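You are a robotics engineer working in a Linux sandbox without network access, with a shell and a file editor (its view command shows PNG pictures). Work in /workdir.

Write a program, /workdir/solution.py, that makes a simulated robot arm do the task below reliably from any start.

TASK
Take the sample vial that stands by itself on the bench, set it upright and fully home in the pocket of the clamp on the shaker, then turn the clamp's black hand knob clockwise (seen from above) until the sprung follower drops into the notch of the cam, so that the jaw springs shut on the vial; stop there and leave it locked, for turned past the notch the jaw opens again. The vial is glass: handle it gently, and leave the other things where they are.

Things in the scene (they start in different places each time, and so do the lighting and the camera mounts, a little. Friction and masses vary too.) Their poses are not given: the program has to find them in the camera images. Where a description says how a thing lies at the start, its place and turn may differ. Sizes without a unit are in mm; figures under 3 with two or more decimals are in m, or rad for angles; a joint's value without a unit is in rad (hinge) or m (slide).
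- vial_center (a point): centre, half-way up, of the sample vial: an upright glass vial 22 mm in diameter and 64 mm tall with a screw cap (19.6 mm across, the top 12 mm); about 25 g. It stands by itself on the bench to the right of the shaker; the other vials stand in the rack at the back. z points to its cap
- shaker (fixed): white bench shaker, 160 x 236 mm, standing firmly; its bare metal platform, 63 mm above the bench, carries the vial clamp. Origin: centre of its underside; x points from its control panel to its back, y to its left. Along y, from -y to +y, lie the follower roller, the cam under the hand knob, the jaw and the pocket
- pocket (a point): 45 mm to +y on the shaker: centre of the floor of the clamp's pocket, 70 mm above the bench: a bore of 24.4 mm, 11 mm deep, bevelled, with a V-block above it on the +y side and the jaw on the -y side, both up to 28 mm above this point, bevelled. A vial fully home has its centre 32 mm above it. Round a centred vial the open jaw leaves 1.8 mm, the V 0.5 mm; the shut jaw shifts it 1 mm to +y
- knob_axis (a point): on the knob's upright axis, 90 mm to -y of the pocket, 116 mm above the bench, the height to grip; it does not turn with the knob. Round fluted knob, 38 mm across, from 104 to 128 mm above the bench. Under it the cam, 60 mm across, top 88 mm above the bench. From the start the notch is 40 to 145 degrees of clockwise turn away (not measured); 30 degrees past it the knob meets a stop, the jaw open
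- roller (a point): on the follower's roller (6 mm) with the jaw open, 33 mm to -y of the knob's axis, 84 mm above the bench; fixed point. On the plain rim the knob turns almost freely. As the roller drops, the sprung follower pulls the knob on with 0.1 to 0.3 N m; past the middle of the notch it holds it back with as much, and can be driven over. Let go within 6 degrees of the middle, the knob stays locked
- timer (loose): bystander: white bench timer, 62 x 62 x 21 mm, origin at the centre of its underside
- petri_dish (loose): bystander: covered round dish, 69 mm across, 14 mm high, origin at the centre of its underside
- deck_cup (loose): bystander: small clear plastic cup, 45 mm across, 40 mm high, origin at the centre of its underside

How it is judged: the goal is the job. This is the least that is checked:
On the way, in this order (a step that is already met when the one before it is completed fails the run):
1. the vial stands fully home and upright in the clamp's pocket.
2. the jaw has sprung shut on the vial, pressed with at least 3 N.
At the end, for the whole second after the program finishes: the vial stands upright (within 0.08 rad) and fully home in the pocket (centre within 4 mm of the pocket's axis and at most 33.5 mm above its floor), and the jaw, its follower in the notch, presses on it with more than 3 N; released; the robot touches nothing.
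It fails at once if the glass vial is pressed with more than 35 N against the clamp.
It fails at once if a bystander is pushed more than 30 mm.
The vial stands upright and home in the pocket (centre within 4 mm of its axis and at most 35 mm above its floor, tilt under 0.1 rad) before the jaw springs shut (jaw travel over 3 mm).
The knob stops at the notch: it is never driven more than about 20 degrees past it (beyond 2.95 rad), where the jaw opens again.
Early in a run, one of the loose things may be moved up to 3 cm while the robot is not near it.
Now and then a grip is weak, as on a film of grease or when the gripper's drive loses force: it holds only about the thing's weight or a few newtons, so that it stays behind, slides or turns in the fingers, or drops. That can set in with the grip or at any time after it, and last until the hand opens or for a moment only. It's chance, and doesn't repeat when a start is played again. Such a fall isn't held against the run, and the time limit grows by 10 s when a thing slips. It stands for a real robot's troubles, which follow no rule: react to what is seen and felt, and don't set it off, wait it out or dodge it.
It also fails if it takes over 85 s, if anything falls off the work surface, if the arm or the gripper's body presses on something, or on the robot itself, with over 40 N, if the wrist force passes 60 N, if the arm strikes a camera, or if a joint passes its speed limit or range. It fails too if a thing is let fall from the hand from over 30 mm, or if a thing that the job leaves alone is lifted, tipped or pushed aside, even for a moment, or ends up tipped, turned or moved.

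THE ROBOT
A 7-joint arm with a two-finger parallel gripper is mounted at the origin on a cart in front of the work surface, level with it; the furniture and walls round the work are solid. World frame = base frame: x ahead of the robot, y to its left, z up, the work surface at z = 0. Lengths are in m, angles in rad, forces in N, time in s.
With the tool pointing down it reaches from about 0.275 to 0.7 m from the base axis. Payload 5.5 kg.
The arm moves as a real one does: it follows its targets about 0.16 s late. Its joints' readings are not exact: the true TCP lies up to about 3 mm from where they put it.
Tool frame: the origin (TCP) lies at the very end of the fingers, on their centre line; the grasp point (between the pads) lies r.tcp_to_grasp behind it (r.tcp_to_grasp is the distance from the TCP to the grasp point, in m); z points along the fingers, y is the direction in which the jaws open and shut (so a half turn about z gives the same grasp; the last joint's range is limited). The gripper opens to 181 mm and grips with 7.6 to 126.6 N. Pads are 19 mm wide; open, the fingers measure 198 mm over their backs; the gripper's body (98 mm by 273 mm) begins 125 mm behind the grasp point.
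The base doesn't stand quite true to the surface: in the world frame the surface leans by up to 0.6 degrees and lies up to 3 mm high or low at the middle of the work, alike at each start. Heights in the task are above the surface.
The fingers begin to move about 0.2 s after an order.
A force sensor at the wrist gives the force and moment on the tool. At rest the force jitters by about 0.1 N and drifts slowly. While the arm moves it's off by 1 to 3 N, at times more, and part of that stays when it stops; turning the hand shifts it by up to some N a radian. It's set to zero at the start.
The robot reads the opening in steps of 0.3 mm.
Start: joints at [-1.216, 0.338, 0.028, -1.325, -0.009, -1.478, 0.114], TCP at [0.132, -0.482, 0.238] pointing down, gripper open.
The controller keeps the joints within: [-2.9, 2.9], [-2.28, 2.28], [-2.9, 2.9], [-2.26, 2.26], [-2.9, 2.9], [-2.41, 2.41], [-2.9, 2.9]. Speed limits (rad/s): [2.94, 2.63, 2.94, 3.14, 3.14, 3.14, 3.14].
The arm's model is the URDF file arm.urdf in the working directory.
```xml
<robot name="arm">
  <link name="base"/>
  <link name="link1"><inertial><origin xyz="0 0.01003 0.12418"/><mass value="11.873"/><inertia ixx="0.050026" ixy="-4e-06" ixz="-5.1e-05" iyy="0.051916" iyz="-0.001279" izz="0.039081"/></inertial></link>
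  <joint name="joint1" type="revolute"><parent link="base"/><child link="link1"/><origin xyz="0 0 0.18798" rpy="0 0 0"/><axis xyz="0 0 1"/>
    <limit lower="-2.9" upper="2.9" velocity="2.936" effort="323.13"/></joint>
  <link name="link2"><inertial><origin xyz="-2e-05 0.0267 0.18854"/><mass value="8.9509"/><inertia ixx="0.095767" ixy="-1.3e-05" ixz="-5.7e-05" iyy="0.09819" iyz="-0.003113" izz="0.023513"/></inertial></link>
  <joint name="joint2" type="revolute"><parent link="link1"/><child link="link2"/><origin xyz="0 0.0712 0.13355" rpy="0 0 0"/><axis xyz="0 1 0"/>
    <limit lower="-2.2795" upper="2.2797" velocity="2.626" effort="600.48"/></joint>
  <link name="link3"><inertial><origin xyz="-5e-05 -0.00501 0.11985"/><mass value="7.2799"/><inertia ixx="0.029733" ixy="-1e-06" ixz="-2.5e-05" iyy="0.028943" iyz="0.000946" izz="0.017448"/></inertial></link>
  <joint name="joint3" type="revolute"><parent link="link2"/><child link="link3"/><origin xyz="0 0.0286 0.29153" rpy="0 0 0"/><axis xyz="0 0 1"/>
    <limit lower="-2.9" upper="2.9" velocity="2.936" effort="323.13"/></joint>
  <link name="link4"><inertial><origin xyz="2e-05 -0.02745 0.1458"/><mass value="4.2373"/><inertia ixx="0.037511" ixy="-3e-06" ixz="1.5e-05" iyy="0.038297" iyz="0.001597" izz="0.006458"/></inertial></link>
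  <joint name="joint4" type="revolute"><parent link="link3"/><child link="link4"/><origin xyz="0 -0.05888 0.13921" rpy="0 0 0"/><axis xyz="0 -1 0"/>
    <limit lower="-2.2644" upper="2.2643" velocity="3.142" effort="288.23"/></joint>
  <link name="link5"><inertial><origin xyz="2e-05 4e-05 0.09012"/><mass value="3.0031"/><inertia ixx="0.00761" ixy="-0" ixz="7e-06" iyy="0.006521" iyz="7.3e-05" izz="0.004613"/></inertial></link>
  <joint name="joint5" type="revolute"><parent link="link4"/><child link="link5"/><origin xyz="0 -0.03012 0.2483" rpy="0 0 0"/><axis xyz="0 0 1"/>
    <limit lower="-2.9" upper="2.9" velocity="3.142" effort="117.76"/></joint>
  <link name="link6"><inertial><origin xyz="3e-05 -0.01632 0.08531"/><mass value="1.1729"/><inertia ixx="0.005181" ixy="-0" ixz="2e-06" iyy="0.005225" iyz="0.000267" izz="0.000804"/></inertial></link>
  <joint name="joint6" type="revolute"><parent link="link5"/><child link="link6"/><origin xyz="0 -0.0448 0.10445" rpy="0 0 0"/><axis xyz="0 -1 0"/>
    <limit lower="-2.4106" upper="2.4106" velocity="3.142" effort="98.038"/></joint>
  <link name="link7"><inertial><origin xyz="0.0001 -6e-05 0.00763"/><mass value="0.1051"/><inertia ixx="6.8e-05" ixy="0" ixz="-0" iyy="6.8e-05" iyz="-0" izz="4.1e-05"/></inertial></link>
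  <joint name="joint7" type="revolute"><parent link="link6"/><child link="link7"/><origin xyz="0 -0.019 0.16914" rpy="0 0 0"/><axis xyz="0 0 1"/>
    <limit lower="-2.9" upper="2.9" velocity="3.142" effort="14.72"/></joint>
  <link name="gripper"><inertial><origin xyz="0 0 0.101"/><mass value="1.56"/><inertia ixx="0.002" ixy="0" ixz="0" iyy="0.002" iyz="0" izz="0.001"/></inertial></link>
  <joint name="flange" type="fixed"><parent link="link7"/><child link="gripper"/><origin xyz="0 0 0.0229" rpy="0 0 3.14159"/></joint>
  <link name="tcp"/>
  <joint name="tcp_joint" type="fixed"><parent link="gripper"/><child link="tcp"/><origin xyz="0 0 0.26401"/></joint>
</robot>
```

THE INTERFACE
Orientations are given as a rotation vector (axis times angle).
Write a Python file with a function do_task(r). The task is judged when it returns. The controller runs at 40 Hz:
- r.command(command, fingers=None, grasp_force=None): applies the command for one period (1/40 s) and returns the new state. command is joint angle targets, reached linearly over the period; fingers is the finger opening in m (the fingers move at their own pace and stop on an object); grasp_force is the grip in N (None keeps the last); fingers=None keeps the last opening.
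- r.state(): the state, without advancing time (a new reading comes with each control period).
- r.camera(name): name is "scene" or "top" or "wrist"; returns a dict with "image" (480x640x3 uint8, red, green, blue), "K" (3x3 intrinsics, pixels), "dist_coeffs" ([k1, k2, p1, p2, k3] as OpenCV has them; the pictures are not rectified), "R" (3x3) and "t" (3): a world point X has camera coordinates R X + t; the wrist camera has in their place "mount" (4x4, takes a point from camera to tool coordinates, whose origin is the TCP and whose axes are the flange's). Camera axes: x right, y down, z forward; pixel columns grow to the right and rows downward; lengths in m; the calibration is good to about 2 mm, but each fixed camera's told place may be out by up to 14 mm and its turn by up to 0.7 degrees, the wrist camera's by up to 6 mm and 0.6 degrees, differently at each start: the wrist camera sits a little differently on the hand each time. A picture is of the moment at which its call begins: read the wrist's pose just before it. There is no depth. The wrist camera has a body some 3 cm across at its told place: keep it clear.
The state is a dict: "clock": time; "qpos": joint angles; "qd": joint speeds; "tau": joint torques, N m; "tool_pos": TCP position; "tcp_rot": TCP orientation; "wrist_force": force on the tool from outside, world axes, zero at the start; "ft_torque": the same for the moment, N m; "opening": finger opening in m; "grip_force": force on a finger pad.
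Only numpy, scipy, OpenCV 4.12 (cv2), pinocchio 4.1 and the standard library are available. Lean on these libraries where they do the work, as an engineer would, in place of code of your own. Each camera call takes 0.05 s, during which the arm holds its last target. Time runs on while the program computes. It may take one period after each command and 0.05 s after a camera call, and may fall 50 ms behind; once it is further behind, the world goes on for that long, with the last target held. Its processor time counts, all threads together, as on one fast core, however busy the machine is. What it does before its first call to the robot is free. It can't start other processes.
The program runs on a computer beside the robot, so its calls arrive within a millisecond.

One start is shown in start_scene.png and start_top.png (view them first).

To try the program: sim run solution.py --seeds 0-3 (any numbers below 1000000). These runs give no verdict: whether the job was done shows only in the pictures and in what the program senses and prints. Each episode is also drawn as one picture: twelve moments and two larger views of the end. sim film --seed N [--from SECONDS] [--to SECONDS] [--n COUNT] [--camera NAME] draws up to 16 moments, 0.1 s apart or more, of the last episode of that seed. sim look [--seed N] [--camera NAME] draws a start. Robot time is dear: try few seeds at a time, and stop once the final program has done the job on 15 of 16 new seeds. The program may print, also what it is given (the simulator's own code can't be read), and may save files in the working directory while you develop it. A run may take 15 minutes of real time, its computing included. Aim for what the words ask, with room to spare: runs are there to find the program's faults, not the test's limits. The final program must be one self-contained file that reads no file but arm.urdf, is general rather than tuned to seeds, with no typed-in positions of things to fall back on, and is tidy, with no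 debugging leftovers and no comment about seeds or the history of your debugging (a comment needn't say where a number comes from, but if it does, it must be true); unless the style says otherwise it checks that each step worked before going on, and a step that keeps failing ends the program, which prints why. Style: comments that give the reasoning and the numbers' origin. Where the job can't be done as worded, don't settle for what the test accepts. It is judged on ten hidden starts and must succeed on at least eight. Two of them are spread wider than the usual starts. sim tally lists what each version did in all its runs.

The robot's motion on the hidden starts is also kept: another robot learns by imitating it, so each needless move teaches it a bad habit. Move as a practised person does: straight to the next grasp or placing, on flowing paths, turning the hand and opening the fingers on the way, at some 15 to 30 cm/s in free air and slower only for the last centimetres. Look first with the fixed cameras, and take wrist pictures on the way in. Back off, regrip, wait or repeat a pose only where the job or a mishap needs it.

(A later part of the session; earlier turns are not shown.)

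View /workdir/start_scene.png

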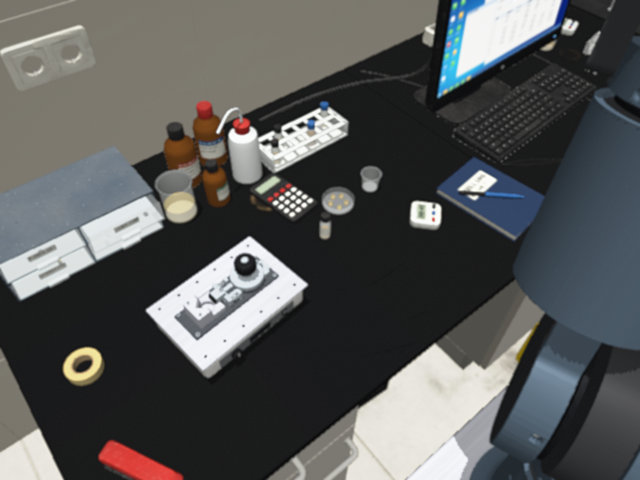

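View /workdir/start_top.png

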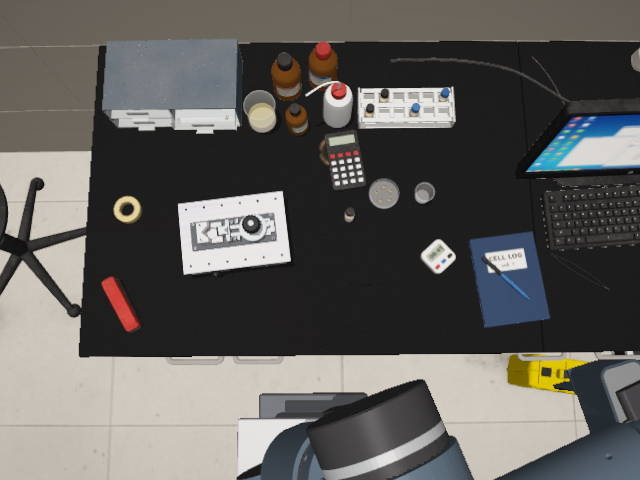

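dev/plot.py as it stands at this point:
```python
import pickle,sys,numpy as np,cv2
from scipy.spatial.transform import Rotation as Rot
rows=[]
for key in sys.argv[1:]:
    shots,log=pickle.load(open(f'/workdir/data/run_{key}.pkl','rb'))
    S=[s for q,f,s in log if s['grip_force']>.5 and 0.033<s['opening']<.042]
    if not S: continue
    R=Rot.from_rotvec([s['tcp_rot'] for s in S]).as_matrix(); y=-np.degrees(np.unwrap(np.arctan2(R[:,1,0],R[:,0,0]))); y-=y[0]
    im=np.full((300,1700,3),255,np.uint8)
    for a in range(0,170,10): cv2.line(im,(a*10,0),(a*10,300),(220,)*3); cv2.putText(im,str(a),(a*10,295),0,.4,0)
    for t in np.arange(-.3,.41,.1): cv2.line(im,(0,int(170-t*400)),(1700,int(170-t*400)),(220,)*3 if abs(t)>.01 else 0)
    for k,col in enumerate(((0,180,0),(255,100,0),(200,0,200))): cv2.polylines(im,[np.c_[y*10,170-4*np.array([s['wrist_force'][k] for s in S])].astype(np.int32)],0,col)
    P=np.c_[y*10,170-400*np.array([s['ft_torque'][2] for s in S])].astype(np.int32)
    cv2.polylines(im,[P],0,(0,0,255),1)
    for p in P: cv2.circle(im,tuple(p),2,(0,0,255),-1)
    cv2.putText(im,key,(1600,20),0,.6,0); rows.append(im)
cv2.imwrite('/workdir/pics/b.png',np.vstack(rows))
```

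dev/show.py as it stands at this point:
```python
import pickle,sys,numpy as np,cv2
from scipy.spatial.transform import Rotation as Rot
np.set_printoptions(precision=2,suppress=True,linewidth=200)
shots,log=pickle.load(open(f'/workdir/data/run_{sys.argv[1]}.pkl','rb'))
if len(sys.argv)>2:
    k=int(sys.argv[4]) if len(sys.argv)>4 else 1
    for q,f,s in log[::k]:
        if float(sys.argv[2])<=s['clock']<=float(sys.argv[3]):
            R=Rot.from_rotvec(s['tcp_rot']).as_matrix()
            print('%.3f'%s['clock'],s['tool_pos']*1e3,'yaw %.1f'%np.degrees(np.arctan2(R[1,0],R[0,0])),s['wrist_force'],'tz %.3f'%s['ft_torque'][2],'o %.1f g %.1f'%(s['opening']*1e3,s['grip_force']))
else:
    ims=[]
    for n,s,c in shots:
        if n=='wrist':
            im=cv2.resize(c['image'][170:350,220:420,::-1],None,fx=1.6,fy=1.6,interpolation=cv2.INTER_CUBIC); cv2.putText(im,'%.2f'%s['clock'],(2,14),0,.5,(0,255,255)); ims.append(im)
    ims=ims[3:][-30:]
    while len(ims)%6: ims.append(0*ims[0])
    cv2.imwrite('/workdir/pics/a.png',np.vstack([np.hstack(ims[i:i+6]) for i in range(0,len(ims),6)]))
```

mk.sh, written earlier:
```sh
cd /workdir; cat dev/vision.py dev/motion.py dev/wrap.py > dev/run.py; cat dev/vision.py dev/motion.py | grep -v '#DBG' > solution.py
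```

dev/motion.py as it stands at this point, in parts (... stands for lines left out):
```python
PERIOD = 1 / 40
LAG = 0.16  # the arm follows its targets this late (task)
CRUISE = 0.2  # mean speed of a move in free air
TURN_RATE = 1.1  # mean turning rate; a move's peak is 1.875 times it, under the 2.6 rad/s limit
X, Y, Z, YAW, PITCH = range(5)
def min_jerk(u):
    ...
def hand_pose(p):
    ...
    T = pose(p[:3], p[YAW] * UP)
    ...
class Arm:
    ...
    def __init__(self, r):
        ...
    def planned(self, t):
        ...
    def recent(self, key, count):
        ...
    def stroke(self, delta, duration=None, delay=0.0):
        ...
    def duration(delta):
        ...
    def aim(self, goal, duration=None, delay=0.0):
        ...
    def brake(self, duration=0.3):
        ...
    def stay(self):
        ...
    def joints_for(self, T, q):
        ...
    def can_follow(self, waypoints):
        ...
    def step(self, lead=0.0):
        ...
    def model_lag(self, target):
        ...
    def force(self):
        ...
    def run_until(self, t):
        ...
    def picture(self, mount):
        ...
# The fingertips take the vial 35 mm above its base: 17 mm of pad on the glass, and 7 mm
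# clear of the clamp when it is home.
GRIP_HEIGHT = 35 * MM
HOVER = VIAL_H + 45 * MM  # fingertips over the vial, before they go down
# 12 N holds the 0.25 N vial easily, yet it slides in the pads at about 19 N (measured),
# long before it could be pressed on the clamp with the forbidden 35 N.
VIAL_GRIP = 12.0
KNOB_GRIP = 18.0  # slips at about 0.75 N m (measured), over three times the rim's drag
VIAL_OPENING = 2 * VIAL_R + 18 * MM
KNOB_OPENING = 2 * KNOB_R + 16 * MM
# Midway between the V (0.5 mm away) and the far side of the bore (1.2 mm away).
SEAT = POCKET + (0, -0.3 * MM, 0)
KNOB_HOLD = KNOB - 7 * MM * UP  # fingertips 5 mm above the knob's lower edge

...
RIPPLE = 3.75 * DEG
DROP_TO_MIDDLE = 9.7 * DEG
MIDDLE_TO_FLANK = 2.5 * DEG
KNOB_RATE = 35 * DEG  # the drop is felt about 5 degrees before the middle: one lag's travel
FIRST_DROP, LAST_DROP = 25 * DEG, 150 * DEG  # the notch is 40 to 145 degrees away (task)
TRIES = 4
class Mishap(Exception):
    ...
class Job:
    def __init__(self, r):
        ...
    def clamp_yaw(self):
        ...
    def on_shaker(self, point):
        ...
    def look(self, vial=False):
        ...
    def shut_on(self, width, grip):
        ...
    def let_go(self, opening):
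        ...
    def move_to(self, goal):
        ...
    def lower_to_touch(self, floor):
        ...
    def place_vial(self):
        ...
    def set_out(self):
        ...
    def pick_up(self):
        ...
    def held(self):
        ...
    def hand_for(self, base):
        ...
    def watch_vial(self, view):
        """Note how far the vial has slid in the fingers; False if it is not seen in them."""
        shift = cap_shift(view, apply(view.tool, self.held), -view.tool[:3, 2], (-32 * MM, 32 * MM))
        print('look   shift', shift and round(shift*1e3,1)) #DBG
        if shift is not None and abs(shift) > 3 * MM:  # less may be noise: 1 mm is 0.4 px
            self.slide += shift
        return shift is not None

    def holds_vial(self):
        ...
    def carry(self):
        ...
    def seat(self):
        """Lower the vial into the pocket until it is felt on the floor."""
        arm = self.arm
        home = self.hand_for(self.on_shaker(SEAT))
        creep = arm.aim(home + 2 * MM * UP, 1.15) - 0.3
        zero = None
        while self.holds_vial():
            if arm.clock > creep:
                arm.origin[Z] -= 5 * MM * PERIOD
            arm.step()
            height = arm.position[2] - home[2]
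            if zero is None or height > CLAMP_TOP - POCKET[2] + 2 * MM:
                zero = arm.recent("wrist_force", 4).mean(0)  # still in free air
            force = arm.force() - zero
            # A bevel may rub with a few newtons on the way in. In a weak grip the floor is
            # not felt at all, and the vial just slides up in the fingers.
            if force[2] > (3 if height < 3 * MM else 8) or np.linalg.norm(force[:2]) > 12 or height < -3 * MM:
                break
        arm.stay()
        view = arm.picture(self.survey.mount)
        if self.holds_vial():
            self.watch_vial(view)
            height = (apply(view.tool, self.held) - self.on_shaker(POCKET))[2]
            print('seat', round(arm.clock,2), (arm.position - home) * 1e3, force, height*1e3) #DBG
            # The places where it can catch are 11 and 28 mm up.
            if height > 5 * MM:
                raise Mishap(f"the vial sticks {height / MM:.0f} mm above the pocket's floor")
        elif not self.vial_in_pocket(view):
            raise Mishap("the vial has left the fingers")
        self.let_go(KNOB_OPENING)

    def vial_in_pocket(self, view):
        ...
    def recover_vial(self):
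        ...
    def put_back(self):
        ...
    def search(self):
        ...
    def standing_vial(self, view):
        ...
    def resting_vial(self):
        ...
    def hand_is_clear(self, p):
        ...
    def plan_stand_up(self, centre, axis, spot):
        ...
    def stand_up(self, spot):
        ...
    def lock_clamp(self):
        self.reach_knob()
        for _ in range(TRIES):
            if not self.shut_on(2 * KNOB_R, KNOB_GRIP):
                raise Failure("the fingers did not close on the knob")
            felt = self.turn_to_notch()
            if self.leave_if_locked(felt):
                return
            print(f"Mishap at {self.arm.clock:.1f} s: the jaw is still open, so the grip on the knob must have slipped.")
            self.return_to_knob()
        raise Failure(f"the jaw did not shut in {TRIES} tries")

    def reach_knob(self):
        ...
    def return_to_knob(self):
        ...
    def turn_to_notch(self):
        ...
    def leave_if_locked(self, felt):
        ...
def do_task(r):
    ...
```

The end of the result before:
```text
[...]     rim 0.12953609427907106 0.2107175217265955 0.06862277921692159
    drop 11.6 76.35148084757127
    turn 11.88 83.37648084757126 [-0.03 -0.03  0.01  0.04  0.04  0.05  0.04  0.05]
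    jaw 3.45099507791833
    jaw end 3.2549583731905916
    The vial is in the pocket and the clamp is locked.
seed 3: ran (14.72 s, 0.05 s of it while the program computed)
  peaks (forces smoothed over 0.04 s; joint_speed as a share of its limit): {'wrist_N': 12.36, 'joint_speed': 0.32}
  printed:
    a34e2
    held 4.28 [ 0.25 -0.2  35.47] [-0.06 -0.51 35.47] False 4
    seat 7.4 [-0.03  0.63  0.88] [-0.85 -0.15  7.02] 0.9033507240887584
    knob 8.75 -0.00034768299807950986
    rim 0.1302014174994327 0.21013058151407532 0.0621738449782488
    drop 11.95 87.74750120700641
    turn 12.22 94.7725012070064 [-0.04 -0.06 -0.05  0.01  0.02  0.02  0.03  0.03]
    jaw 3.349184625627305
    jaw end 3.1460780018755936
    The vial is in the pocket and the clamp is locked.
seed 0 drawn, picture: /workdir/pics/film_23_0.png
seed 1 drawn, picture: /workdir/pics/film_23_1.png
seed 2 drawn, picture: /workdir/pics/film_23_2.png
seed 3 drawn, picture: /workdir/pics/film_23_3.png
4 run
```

```bash
cd /workdir; python dev/plot.py 91828 88e02 31c02 a34e2; python dev/show.py 31c02 7.2 9.6 2;python dev/show.py 31c02 11.5 12.4 2;  grep -h shift data/run_*.txt | tr -d '\n' | sed 's/look   shift//g'
```

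View /workdir/pics/b.png

View /workdir/pics/film_23_3.png

```text
7.225 [562.55 170.24 102.48] yaw 73.8 [-0.59  0.18 -0.02] tz 0.001 o 20.7 g 12.0
7.275 [562.54 170.24 102.21] yaw 73.8 [-1.07  0.07  2.93] tz -0.007 o 20.7 g 12.0
7.325 [562.58 170.25 102.1 ] yaw 73.8 [-2.09  0.36  9.6 ] tz 0.006 o 20.7 g 12.0
7.425 [562.63 170.28 102.11] yaw 73.8 [-2.35  0.51  9.98] tz 0.005 o 20.7 g 12.0
7.475 [562.62 170.28 102.1 ] yaw 73.8 [-2.42  0.47 10.04] tz 0.012 o 20.7 g 12.0
7.525 [562.62 170.27 102.1 ] yaw 73.8 [-2.22  0.53 10.08] tz -0.010 o 20.7 g 12.0
7.575 [562.62 170.27 102.1 ] yaw 73.8 [-2.25  0.54  9.96] tz -0.009 o 20.7 g 12.0
7.625 [562.61 170.28 102.07] yaw 73.8 [-0.37  0.41  0.56] tz -0.003 o 25.2 g 0.0
7.675 [562.61 170.28 102.06] yaw 73.8 [-0.51  0.2   0.32] tz 0.001 o 34.0 g 0.0
7.725 [562.6  170.28 102.06] yaw 73.8 [-0.54  0.24  0.13] tz -0.001 o 44.1 g 0.0
7.775 [562.61 170.27 102.06] yaw 73.8 [-0.5   0.34  0.02] tz -0.012 o 50.5 g 0.0
7.825 [562.61 170.28 102.06] yaw 73.8 [-0.63  0.32  0.03] tz -0.009 o 52.9 g 0.0
7.875 [562.55 170.26 102.06] yaw 73.8 [0.43 0.57 0.06] tz 0.004 o 53.5 g 0.0
7.925 [560.81 169.54 102.09] yaw 73.8 [-0.06  0.11 -0.55] tz -0.002 o 53.8 g 0.0
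7.975 [558.29 167.97 103.11] yaw 73.8 [-0.97  0.81 -1.36] tz -0.017 o 53.8 g 0.0
8.025 [557.46 165.26 106.41] yaw 73.9 [-1.28  1.35 -1.67] tz -0.006 o 54.1 g 0.0
8.075 [559.14 161.13 112.34] yaw 74.0 [-0.48  2.17  0.53] tz 0.008 o 54.1 g 0.0
8.125 [560.75 154.61 118.91] yaw 74.0 [1.98 2.36 2.46] tz -0.003 o 54.1 g 0.0
8.225 [552.9  132.72 125.75] yaw 73.8 [-1.48 -1.72  0.86] tz 0.004 o 54.1 g 0.0
8.275 [548.24 121.8  126.48] yaw 73.6 [-1.54 -0.58  0.8 ] tz -0.004 o 54.1 g 0.0
8.325 [545.46 112.13 126.15] yaw 73.7 [-0.62 -0.43  0.39] tz -0.002 o 54.1 g 0.0
8.375 [543.39 103.44 125.17] yaw 73.6 [-0.83 -0.73  0.09] tz 0.002 o 54.1 g 0.0
8.425 [541.78  96.34 123.7 ] yaw 73.6 [ 0.46 -1.85  0.37] tz -0.005 o 54.1 g 0.0
8.475 [540.25  91.31 121.65] yaw 73.6 [ 0.33 -1.51  0.81] tz 0.001 o 54.1 g 0.0
8.525 [538.84  87.77 119.18] yaw 73.6 [-0.29 -1.18  0.12] tz 0.006 o 54.1 g 0.0
8.575 [537.7   85.63 116.46] yaw 73.6 [-0.41 -0.99 -1.21] tz -0.007 o 54.1 g 0.0
8.625 [537.11  84.65 114.2 ] yaw 73.7 [-0.55 -0.67 -0.64] tz -0.008 o 54.1 g 0.0
8.675 [537.01  84.4  112.52] yaw 73.7 [-0.26  0.18 -0.2 ] tz -0.002 o 54.1 g 0.0
8.725 [537.18  84.42 111.36] yaw 73.7 [ 0.01 -0.02 -0.78] tz -0.001 o 54.1 g 0.0
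8.775 [537.36  84.41 110.42] yaw 73.8 [-0.12 -0.14 -0.14] tz 0.004 o 54.1 g 0.0
8.825 [537.33  84.25 109.36] yaw 73.7 [ 0.03 -0.22  0.09] tz -0.006 o 54.1 g 0.0
8.875 [537.09  83.97 108.2 ] yaw 73.7 [ 0.19  0.06 -0.03] tz 0.001 o 54.1 g 0.0
8.925 [536.74  83.67 107.15] yaw 73.7 [ 0.07  0.02 -0.52] tz -0.001 o 54.1 g 0.0
8.975 [536.46  83.44 106.48] yaw 73.7 [ 0.14  0.05 -0.53] tz 0.001 o 49.6 g 0.0
9.025 [536.38  83.35 106.3 ] yaw 73.7 [-0.21  0.07 -0.15] tz 0.009 o 44.4 g 0.0
9.075 [536.42  83.36 106.29] yaw 73.7 [-0.13  0.27  0.07] tz 0.002 o 40.4 g 0.0
9.125 [536.78  83.36 106.3 ] yaw 73.7 [ 0.67 -4.05  0.82] tz -0.005 o 38.3 g 17.2
9.175 [536.8   83.38 106.3 ] yaw 73.7 [ 0.01 -3.94  1.77] tz 0.000 o 38.3 g 18.0
9.225 [536.8   83.38 106.31] yaw 73.7 [ 0.07 -4.01  1.35] tz -0.015 o 38.3 g 18.0
9.275 [536.8   83.38 106.31] yaw 73.7 [ 0.09 -3.97  1.52] tz -0.000 o 38.3 g 18.0
9.325 [536.8   83.38 106.3 ] yaw 73.6 [ 0.26 -4.04  1.51] tz 0.048 o 38.3 g 18.0
9.375 [536.8   83.38 106.31] yaw 73.0 [-0.17 -3.76  1.92] tz 0.076 o 38.3 g 18.0
9.425 [536.79  83.38 106.3 ] yaw 72.1 [-0.37 -3.73  2.1 ] tz 0.117 o 38.3 g 18.0
9.475 [536.77  83.38 106.3 ] yaw 70.9 [-1.6  -3.36  2.57] tz -0.015 o 38.3 g 18.0
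9.525 [536.77  83.39 106.3 ] yaw 69.5 [-1.93 -3.99  2.06] tz 0.151 o 38.3 g 18.0
9.575 [536.75  83.39 106.3 ] yaw 68.0 [-2.45 -3.3   2.76] tz 0.150 o 38.3 g 18.0
11.525 [536.23  84.25 106.13] yaw -0.1 [-14.71   8.71  21.25] tz 0.085 o 38.3 g 18.1
11.575 [536.23  84.27 106.13] yaw -1.8 [-15.04   9.89  21.69] tz 0.015 o 38.3 g 18.0
11.625 [536.22  84.3  106.12] yaw -3.6 [-14.63  11.26  20.4 ] tz -0.028 o 38.3 g 18.0
11.675 [536.22  84.36 106.11] yaw -5.3 [-14.49   8.9   20.98] tz 0.002 o 38.3 g 18.0
11.725 [536.21  84.39 106.11] yaw -6.9 [-13.83   9.61  21.94] tz -0.028 o 38.3 g 18.0
11.775 [536.21  84.38 106.11] yaw -8.0 [-13.34   9.02  21.79] tz 0.044 o 38.3 g 18.0
11.825 [536.21  84.38 106.11] yaw -8.6 [-13.46   9.1   21.78] tz 0.048 o 38.3 g 18.0
11.875 [536.21  84.39 106.11] yaw -9.0 [-13.36   9.55  21.8 ] tz 0.049 o 38.3 g 18.0
11.925 [536.21  84.4  106.11] yaw -9.3 [-13.5    9.59  21.81] tz 0.044 o 38.3 g 18.0
11.975 [536.22  84.4  106.11] yaw -9.4 [-13.31   9.77  21.88] tz 0.029 o 38.3 g 18.0
12.075 [536.21  84.4  106.11] yaw -9.5 [-13.34   9.7   21.56] tz 0.046 o 38.3 g 18.0
12.125 [536.43  84.24 106.1 ] yaw -9.6 [2.34 1.16 0.48] tz -0.005 o 43.2 g 0.0
12.175 [536.38  84.21 106.09] yaw -9.6 [-0.22  0.59  0.08] tz -0.004 o 49.9 g 0.0
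12.225 [536.38  84.21 106.09] yaw -9.6 [0.42 0.21 0.08] tz 0.004 o 52.6 g 0.0
12.275 [536.38  84.2  106.09] yaw -9.7 [0.17 0.09 0.06] tz -0.001 o 53.5 g 0.0
12.325 [536.38  84.2  106.08] yaw -9.7 [ 0.18  0.1  -0.03] tz 0.001 o 53.8 g 0.0
12.375 [535.2   83.89 106.09] yaw -9.7 [ 1.38  0.59 -0.57] tz -0.014 o 53.8 g 0.0
 -1.5 -1.5 -1.5 -2.5 -2.5 -2.0 -2.0 2.0 2.0 -1.0 -1.0 -1.0 -1.0 -1.0 -1.0 -1.0 -0.5 -0.5 -1.0 -1.5 -1.5 -1.5 -1.5 -0.5 -0.5 -0.5 -1.0 -0.5 -1.0 -1.0 -1.0 -1.0
```

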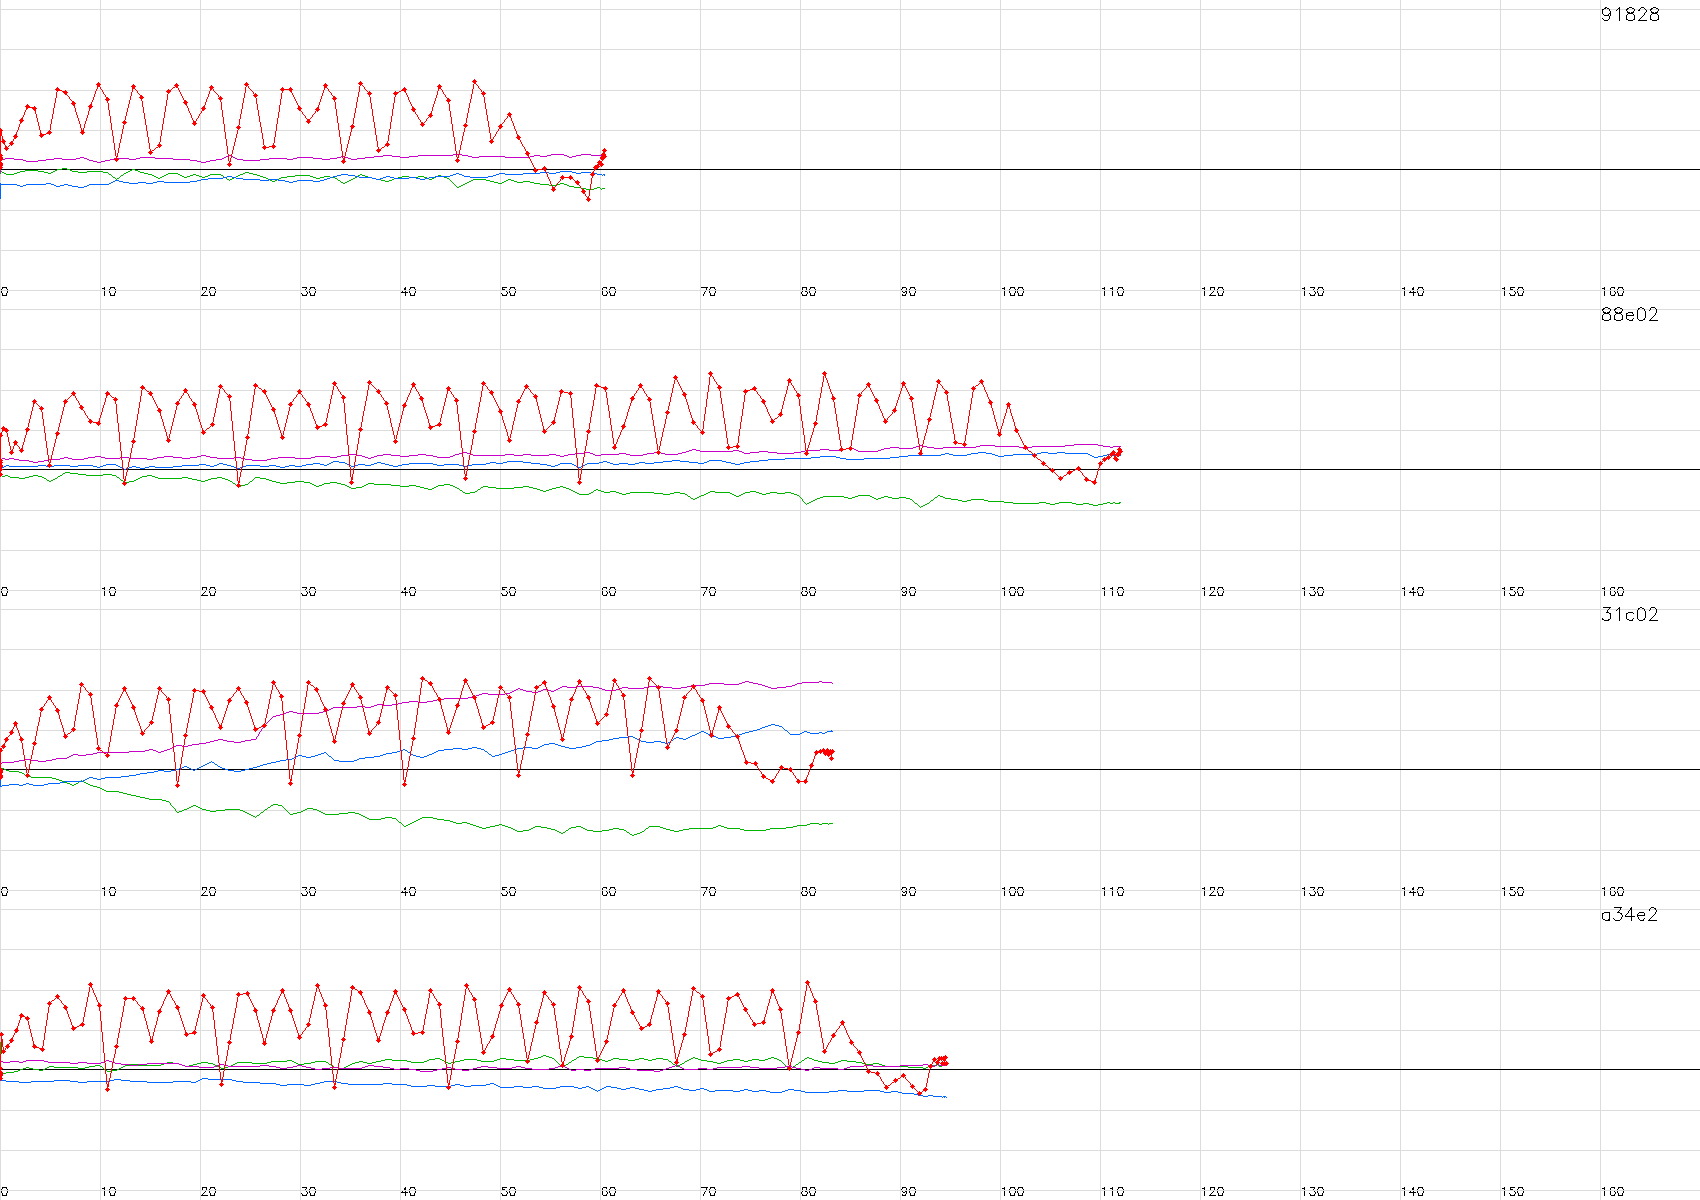

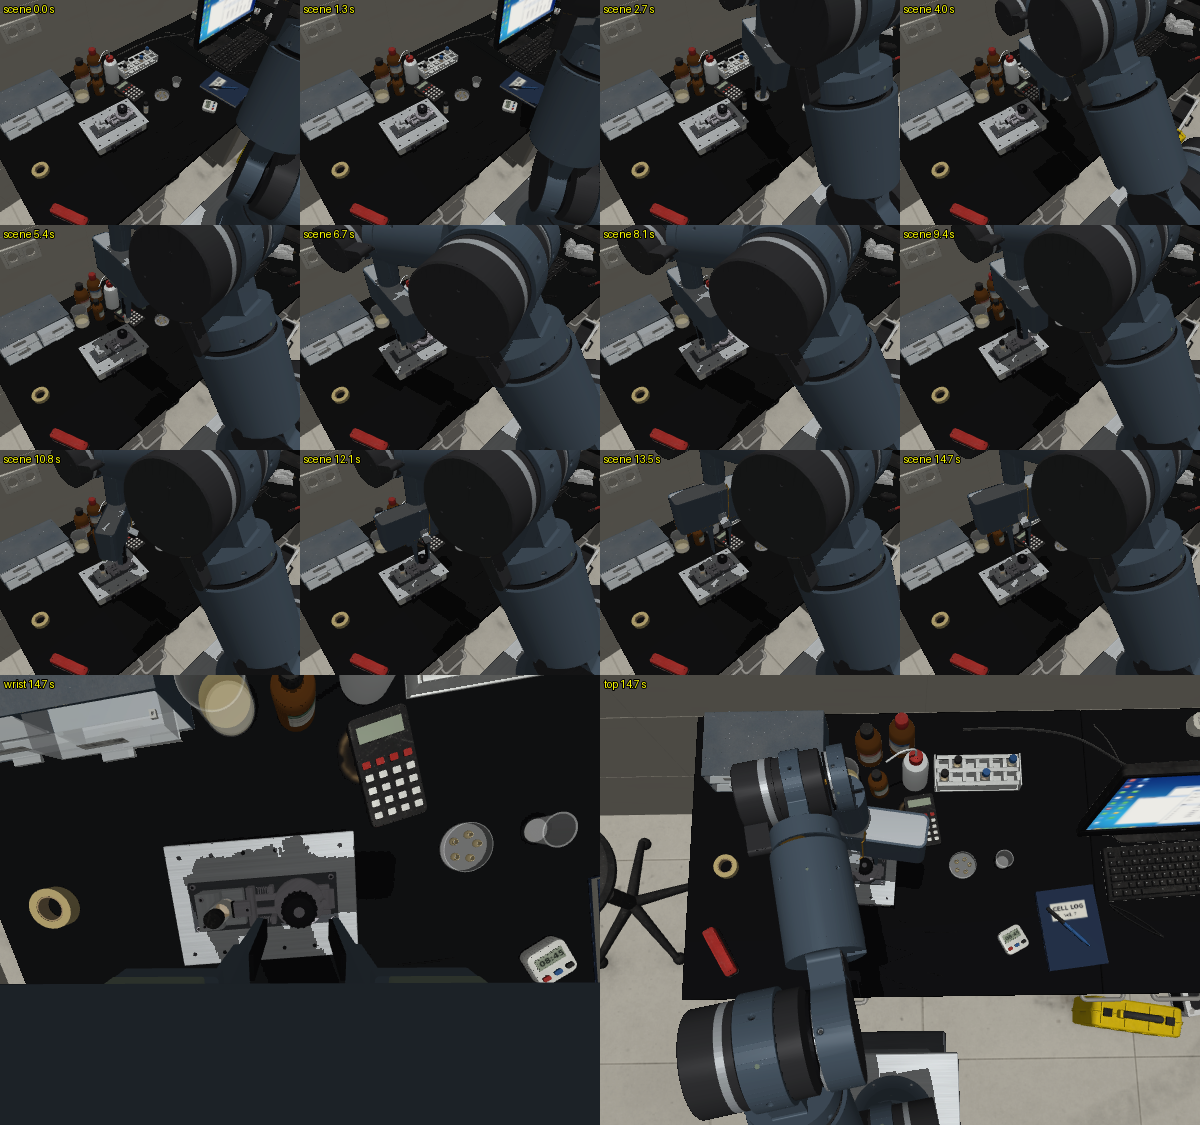

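```bash
cd /workdir; python - <<'E'
s=open('dev/motion.py').read()
s=s.replace("KNOB_GRIP = 18.0  # slips at about 0.75 N m (measured), over three times the rim's drag","# 18 N slips on the knob at 0.75 N m (measured), so 14 N carries twice the rim's peak drag\n# and still gives way before an off-centre grip can load the wrist much.\nKNOB_GRIP = 14.0")
s=s.replace("abs(shift) > 3 * MM:  # less may be noise: 1 mm is 0.4 px","abs(shift) > 4.5 * MM:  # exposure alone gives up to 2.5 mm (measured)").replace("height > 5 * MM:","height > 7 * MM:")
s=s.replace("            felt = self.turn_to_notch()","            print('knob err', (self.arm.position-self.on_shaker(KNOB_HOLD))*1e3) #DBG\n            felt = self.turn_to_notch()")
open('dev/motion.py','w').write(s)
E
sh dev/mk.sh;  sim run dev/run.py --seeds 4-15 | grep -v -e drawn -e printed
```

```text
seed 4: ran (14.27 s, 0.05 s of it while the program computed)
  peaks (forces smoothed over 0.04 s; joint_speed as a share of its limit): {'wrist_N': 10.3, 'joint_speed': 0.36}
    dfcc6
    held 3.75 [-0.01 -0.41 35.58] [-0.04 -0.49 35.58] False 5
    seat 7.7 [ 0.01  0.21 -0.83] [-0.52 -0.06  6.2 ] -0.8232672750018016
    knob 9.05 -0.00040210428469943105
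    knob err [ 0.38  0.1  -0.34]
    rim 0.13083089047024943 0.21290012218005847 0.06772740151629997
    drop 11.5 61.4717203389892
    turn 11.78 68.4967203389892 [-0.03 -0.06 -0.06  0.01  0.01  0.02  0.02  0.03]
    jaw 3.034602981522437
    jaw end 2.6945539443207074
    The vial is in the pocket and the clamp is locked.
seed 5: ran (13.6 s)
  peaks (forces smoothed over 0.04 s; joint_speed as a share of its limit): {'wrist_N': 11.8, 'joint_speed': 0.39}
    0c8dc
    held 3.48 [-0.1  -0.43 35.66] [-0.28 -0.57 35.66] False 4
    seat 7.53 [ 0.13  0.01 -1.76] [-0.97 -0.53  5.59] -1.7495854979094476
    knob 8.88 -0.0005304516014931482
    knob err [ 0.26  0.01 -0.36]
    rim 0.1440923138509795 0.2278887367055385 0.05677188303883341
    drop 10.88 45.71729833766089
    turn 11.15 52.74229833766089 [-0.05 -0.06 -0.06 -0.02  0.    0.    0.01  0.01]
    jaw 3.024288842359498
    jaw end 3.027667140853431
    The vial is in the pocket and the clamp is locked.
seed 6: ran (17.78 s, 0.06 s of it while the program computed)
  peaks (forces smoothed over 0.04 s; joint_speed as a share of its limit): {'wrist_N': 10.48, 'joint_speed': 0.38}
    8b7bb
    held 3.6 [ 0.17 -0.27 35.44] [-0.05 -0.29 35.44] False 5
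    Mishap at 3.7 s: the grip on the vial is weak.
    held 7.47 [-0.17 -0.23 35.25] [-0.34 -0.13 35.25] False 4
    seat 11.55 [ 0.12  0.23 -0.51] [ 0.11 -0.41  6.49] -0.5066336180874764
    knob 12.9 -0.00044135176043298696
    knob err [ 0.33 -0.12 -0.35]
    rim 0.13270309081449358 0.203644031077992 0.05718343900956002
    drop 15.0 49.20668951234109
    turn 15.28 56.23168951234109 [-0.03 -0.05 -0.03  0.04  0.04  0.04  0.04  0.03]
    jaw 3.0051556695778956
    jaw end 3.0946599546303433
    The vial is in the pocket and the clamp is locked.
seed 7: ran (15.61 s, 0.06 s of it while the program computed)
  peaks (forces smoothed over 0.04 s; joint_speed as a share of its limit): {'wrist_N': 10.51, 'joint_speed': 0.34}
    03a67
    held 3.85 [ 0.18 -0.28 35.55] [-0.08 -0.42 35.55] False 5
    seat 7.78 [ 0.05  0.22 -0.66] [-0.73  0.63  6.14] -0.6630703029128632
    knob 9.12 -0.0004582398377843827
    knob err [ 0.34 -0.03 -0.31]
    rim 0.12398910888651533 0.20140316323282656 0.0648945536178528
    drop 12.82 105.209985133828
    turn 13.1 112.23498513382799 [-0.04 -0.06 -0.08 -0.04 -0.01  0.01  0.01  0.02]
    jaw None
    jaw None
    jaw 3.334477124867688
    jaw end 3.2449162684120987
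    The vial is in the pocket and the clamp is locked.
seed 8: ran (14.95 s)
  peaks (forces smoothed over 0.04 s; joint_speed as a share of its limit): {'wrist_N': 23.33, 'joint_speed': 0.37}
    5a541
    held 3.77 [-0.03 -0.27 35.58] [-0.08 -0.37 35.58] False 5
    seat 7.6 [-0.03  0.37 -1.26] [-0.8  -0.42  5.41] -1.247673059302401
    knob 8.95 -0.0006176332303347576
    knob err [ 0.11  0.2  -0.3 ]
    rim 0.1338447850903091 0.2079859020292121 0.05537507374147475
    drop 12.22 90.3736305563167
    turn 12.5 97.39863055631669 [-0.05 -0.07 -0.02  0.01  0.01  0.    0.01  0.  ]
    jaw 3.33413943069992
    jaw end 3.1537899199065023
    The vial is in the pocket and the clamp is locked.
seed 9: ran (14.13 s, 0.06 s of it while the program computed)
  peaks (forces smoothed over 0.04 s; joint_speed as a share of its limit): {'wrist_N': 27.21, 'joint_speed': 0.34}
    573fd
    held 4.3 [ 0.09 -0.17 35.41] [-0.15 -0.4  35.41] False 4
    seat 7.65 [-0.07  0.46 -0.66] [-0.94 -0.2   4.39] -0.6462265068826606
    knob 9.0 -0.0006867406162633094
    knob err [ 0.2  -0.13 -0.62]
    rim 0.1287680495070628 0.2214737528099263 0.0705669588578585
    drop 11.32 56.96438900330761
    turn 11.62 63.989389003307615 [-0.04  0.01  0.04  0.05  0.05  0.03  0.05  0.05]
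    jaw 3.2599558608857535
    jaw end 3.075950176495243
    The vial is in the pocket and the clamp is locked.
seed 10: ran (15.2 s)
  peaks (forces smoothed over 0.04 s; joint_speed as a share of its limit): {'wrist_N': 5.79, 'joint_speed': 0.46}
    61b15
    held 3.48 [ 0.34 -0.22 35.36] [-0.02 -0.16 35.36] False 5
    seat 8.28 [-0.15  0.39 -3.43] [-0.31  0.3   1.39] -3.2388542431553144
    knob 9.62 -0.0005340221375055854
    knob err [ 0.27  0.12 -0.27]
    rim 0.12400625603754377 0.20256457034315706 0.06526547884355763
    drop 12.47 75.48463430651506
    turn 12.75 82.50963430651505 [-0.04 -0.02  0.04  0.03  0.03  0.03  0.04  0.04]
    jaw 3.1235483176800733
    jaw end 2.9823727606045347
    The vial is in the pocket and the clamp is locked.
seed 11: ran (17.47 s, 0.07 s of it while the program computed)
  peaks (forces smoothed over 0.04 s; joint_speed as a share of its limit): {'wrist_N': 20.0, 'joint_speed': 0.42}
    a102c
    held 4.33 [-0.04 -0.11 35.5 ] [-0.19 -0.1  35.5 ] False 5
    seat 9.12 [-0.17  0.26 -3.38] [-0.39 -0.23 -0.43] -3.158254900140947
    not in pocket?
    knob 10.5 None
    knob err [ 0.5  -0.06 -0.31]
    rim 0.1328952467749317 0.21280320937844494 0.06621321664907802
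    drop 14.65 120.95357165904305
    turn 14.95 127.97857165904304 [-0.07 -0.05 -0.03  0.01  0.01  0.01  0.03  0.03]
    jaw None
    jaw None
    jaw None
    jaw end nan
    The notch was felt, but the jaw could not be seen.
    The vial is in the pocket and the clamp is locked.
seed 12: ran (18.06 s, 0.08 s of it while the program computed)
  peaks (forces smoothed over 0.04 s; joint_speed as a share of its limit): {'wrist_N': 9.6, 'joint_speed': 0.31}
    a1254
    Mishap at 2.8 s: the vial is not where it was.
    held 6.4 [ 0.1  -0.27 35.41] [-0.12 -0.26 35.41] False 4
    seat 10.32 [-0.01  0.25 -0.89] [-0.63  0.36  3.58] -0.8835448341266428
    knob 11.68 -0.00036718796707893575
    knob err [ 0.32 -0.08 -0.36]
    rim 0.14270286848655656 0.2212455742137327 0.06252574073834145
    drop 15.25 100.83137751395981
    turn 15.53 107.8563775139598 [-0.03 -0.03 -0.03  0.01  0.03  0.04  0.04  0.04]
    jaw None
    jaw None
    jaw 3.096029226500971
    jaw end 3.443936877535081
    The vial is in the pocket and the clamp is locked.
seed 13: ran (14.92 s)
  peaks (forces smoothed over 0.04 s; joint_speed as a share of its limit): {'wrist_N': 10.4, 'joint_speed': 0.39}
    8c1f1
    held 3.5 [ 0.26 -0.27 35.62] [ 0.02 -0.54 35.62] False 5
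    seat 8.03 [-0.08  0.45 -1.49] [-0.29  0.32  4.18] -1.4845027414283063
    knob 9.38 -0.0003101369706640794
    knob err [ 0.28 -0.18 -0.32]
    rim 0.12311413848794246 0.20095481310914554 0.06193769105727352
    drop 12.2 74.57460025309935
    turn 12.47 81.59960025309934 [-0.07 -0.09 -0.12 -0.12 -0.12 -0.12 -0.1  -0.08]
    jaw 3.026632007248557
    jaw end 3.132027568632942
    The vial is in the pocket and the clamp is locked.
seed 14: ran (14.78 s, 0.06 s of it while the program computed)
  peaks (forces smoothed over 0.04 s; joint_speed as a share of its limit): {'wrist_N': 10.96, 'joint_speed': 0.49}
    9bc05
    held 3.85 [ 0.54 -0.2  35.39] [ 0.04 -0.23 35.39] False 4
    seat 7.9 [0.12 0.44 0.5 ] [-0.34  0.08  4.5 ] 0.5125162994934901
    knob 9.25 -0.000526500639066993
    knob err [ 0.25  0.07 -0.07]
    rim 0.11954064415548449 0.2020879384192776 0.06726108851903168
    drop 12.0 71.97859864377207
    turn 12.28 79.00359864377207 [-0.05 -0.04  0.02  0.03  0.02  0.03  0.02  0.02]
    jaw 3.623731605941132
    jaw end nan
    The vial is in the pocket and the clamp is locked.
seed 15: ran (15.47 s, 0.05 s of it while the program computed)
  peaks (forces smoothed over 0.04 s; joint_speed as a share of its limit): {'wrist_N': 18.27, 'joint_speed': 0.35}
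    cb53d
    held 4.42 [ 0.01 -0.15 35.44] [ 0.1  -0.08 35.44] False 5
    seat 8.4 [0.09 0.07 0.21] [-1.07  0.36  6.29] 0.23800205994010948
    not in pocket?
    knob 9.75 None
    knob err [-0.09 -0.1  -0.32]
    rim 0.13024347427601551 0.21426170938808686 0.06923275983081696
    drop 12.68 77.9821419722627
    turn 12.97 85.00714197226269 [-0.06 -0.08 -0.01  0.02  0.03  0.01  0.03  0.02]
    jaw 2.4204773066051484
    jaw end 2.90056979474073
    The vial is in the pocket and the clamp is locked.
12 run
```

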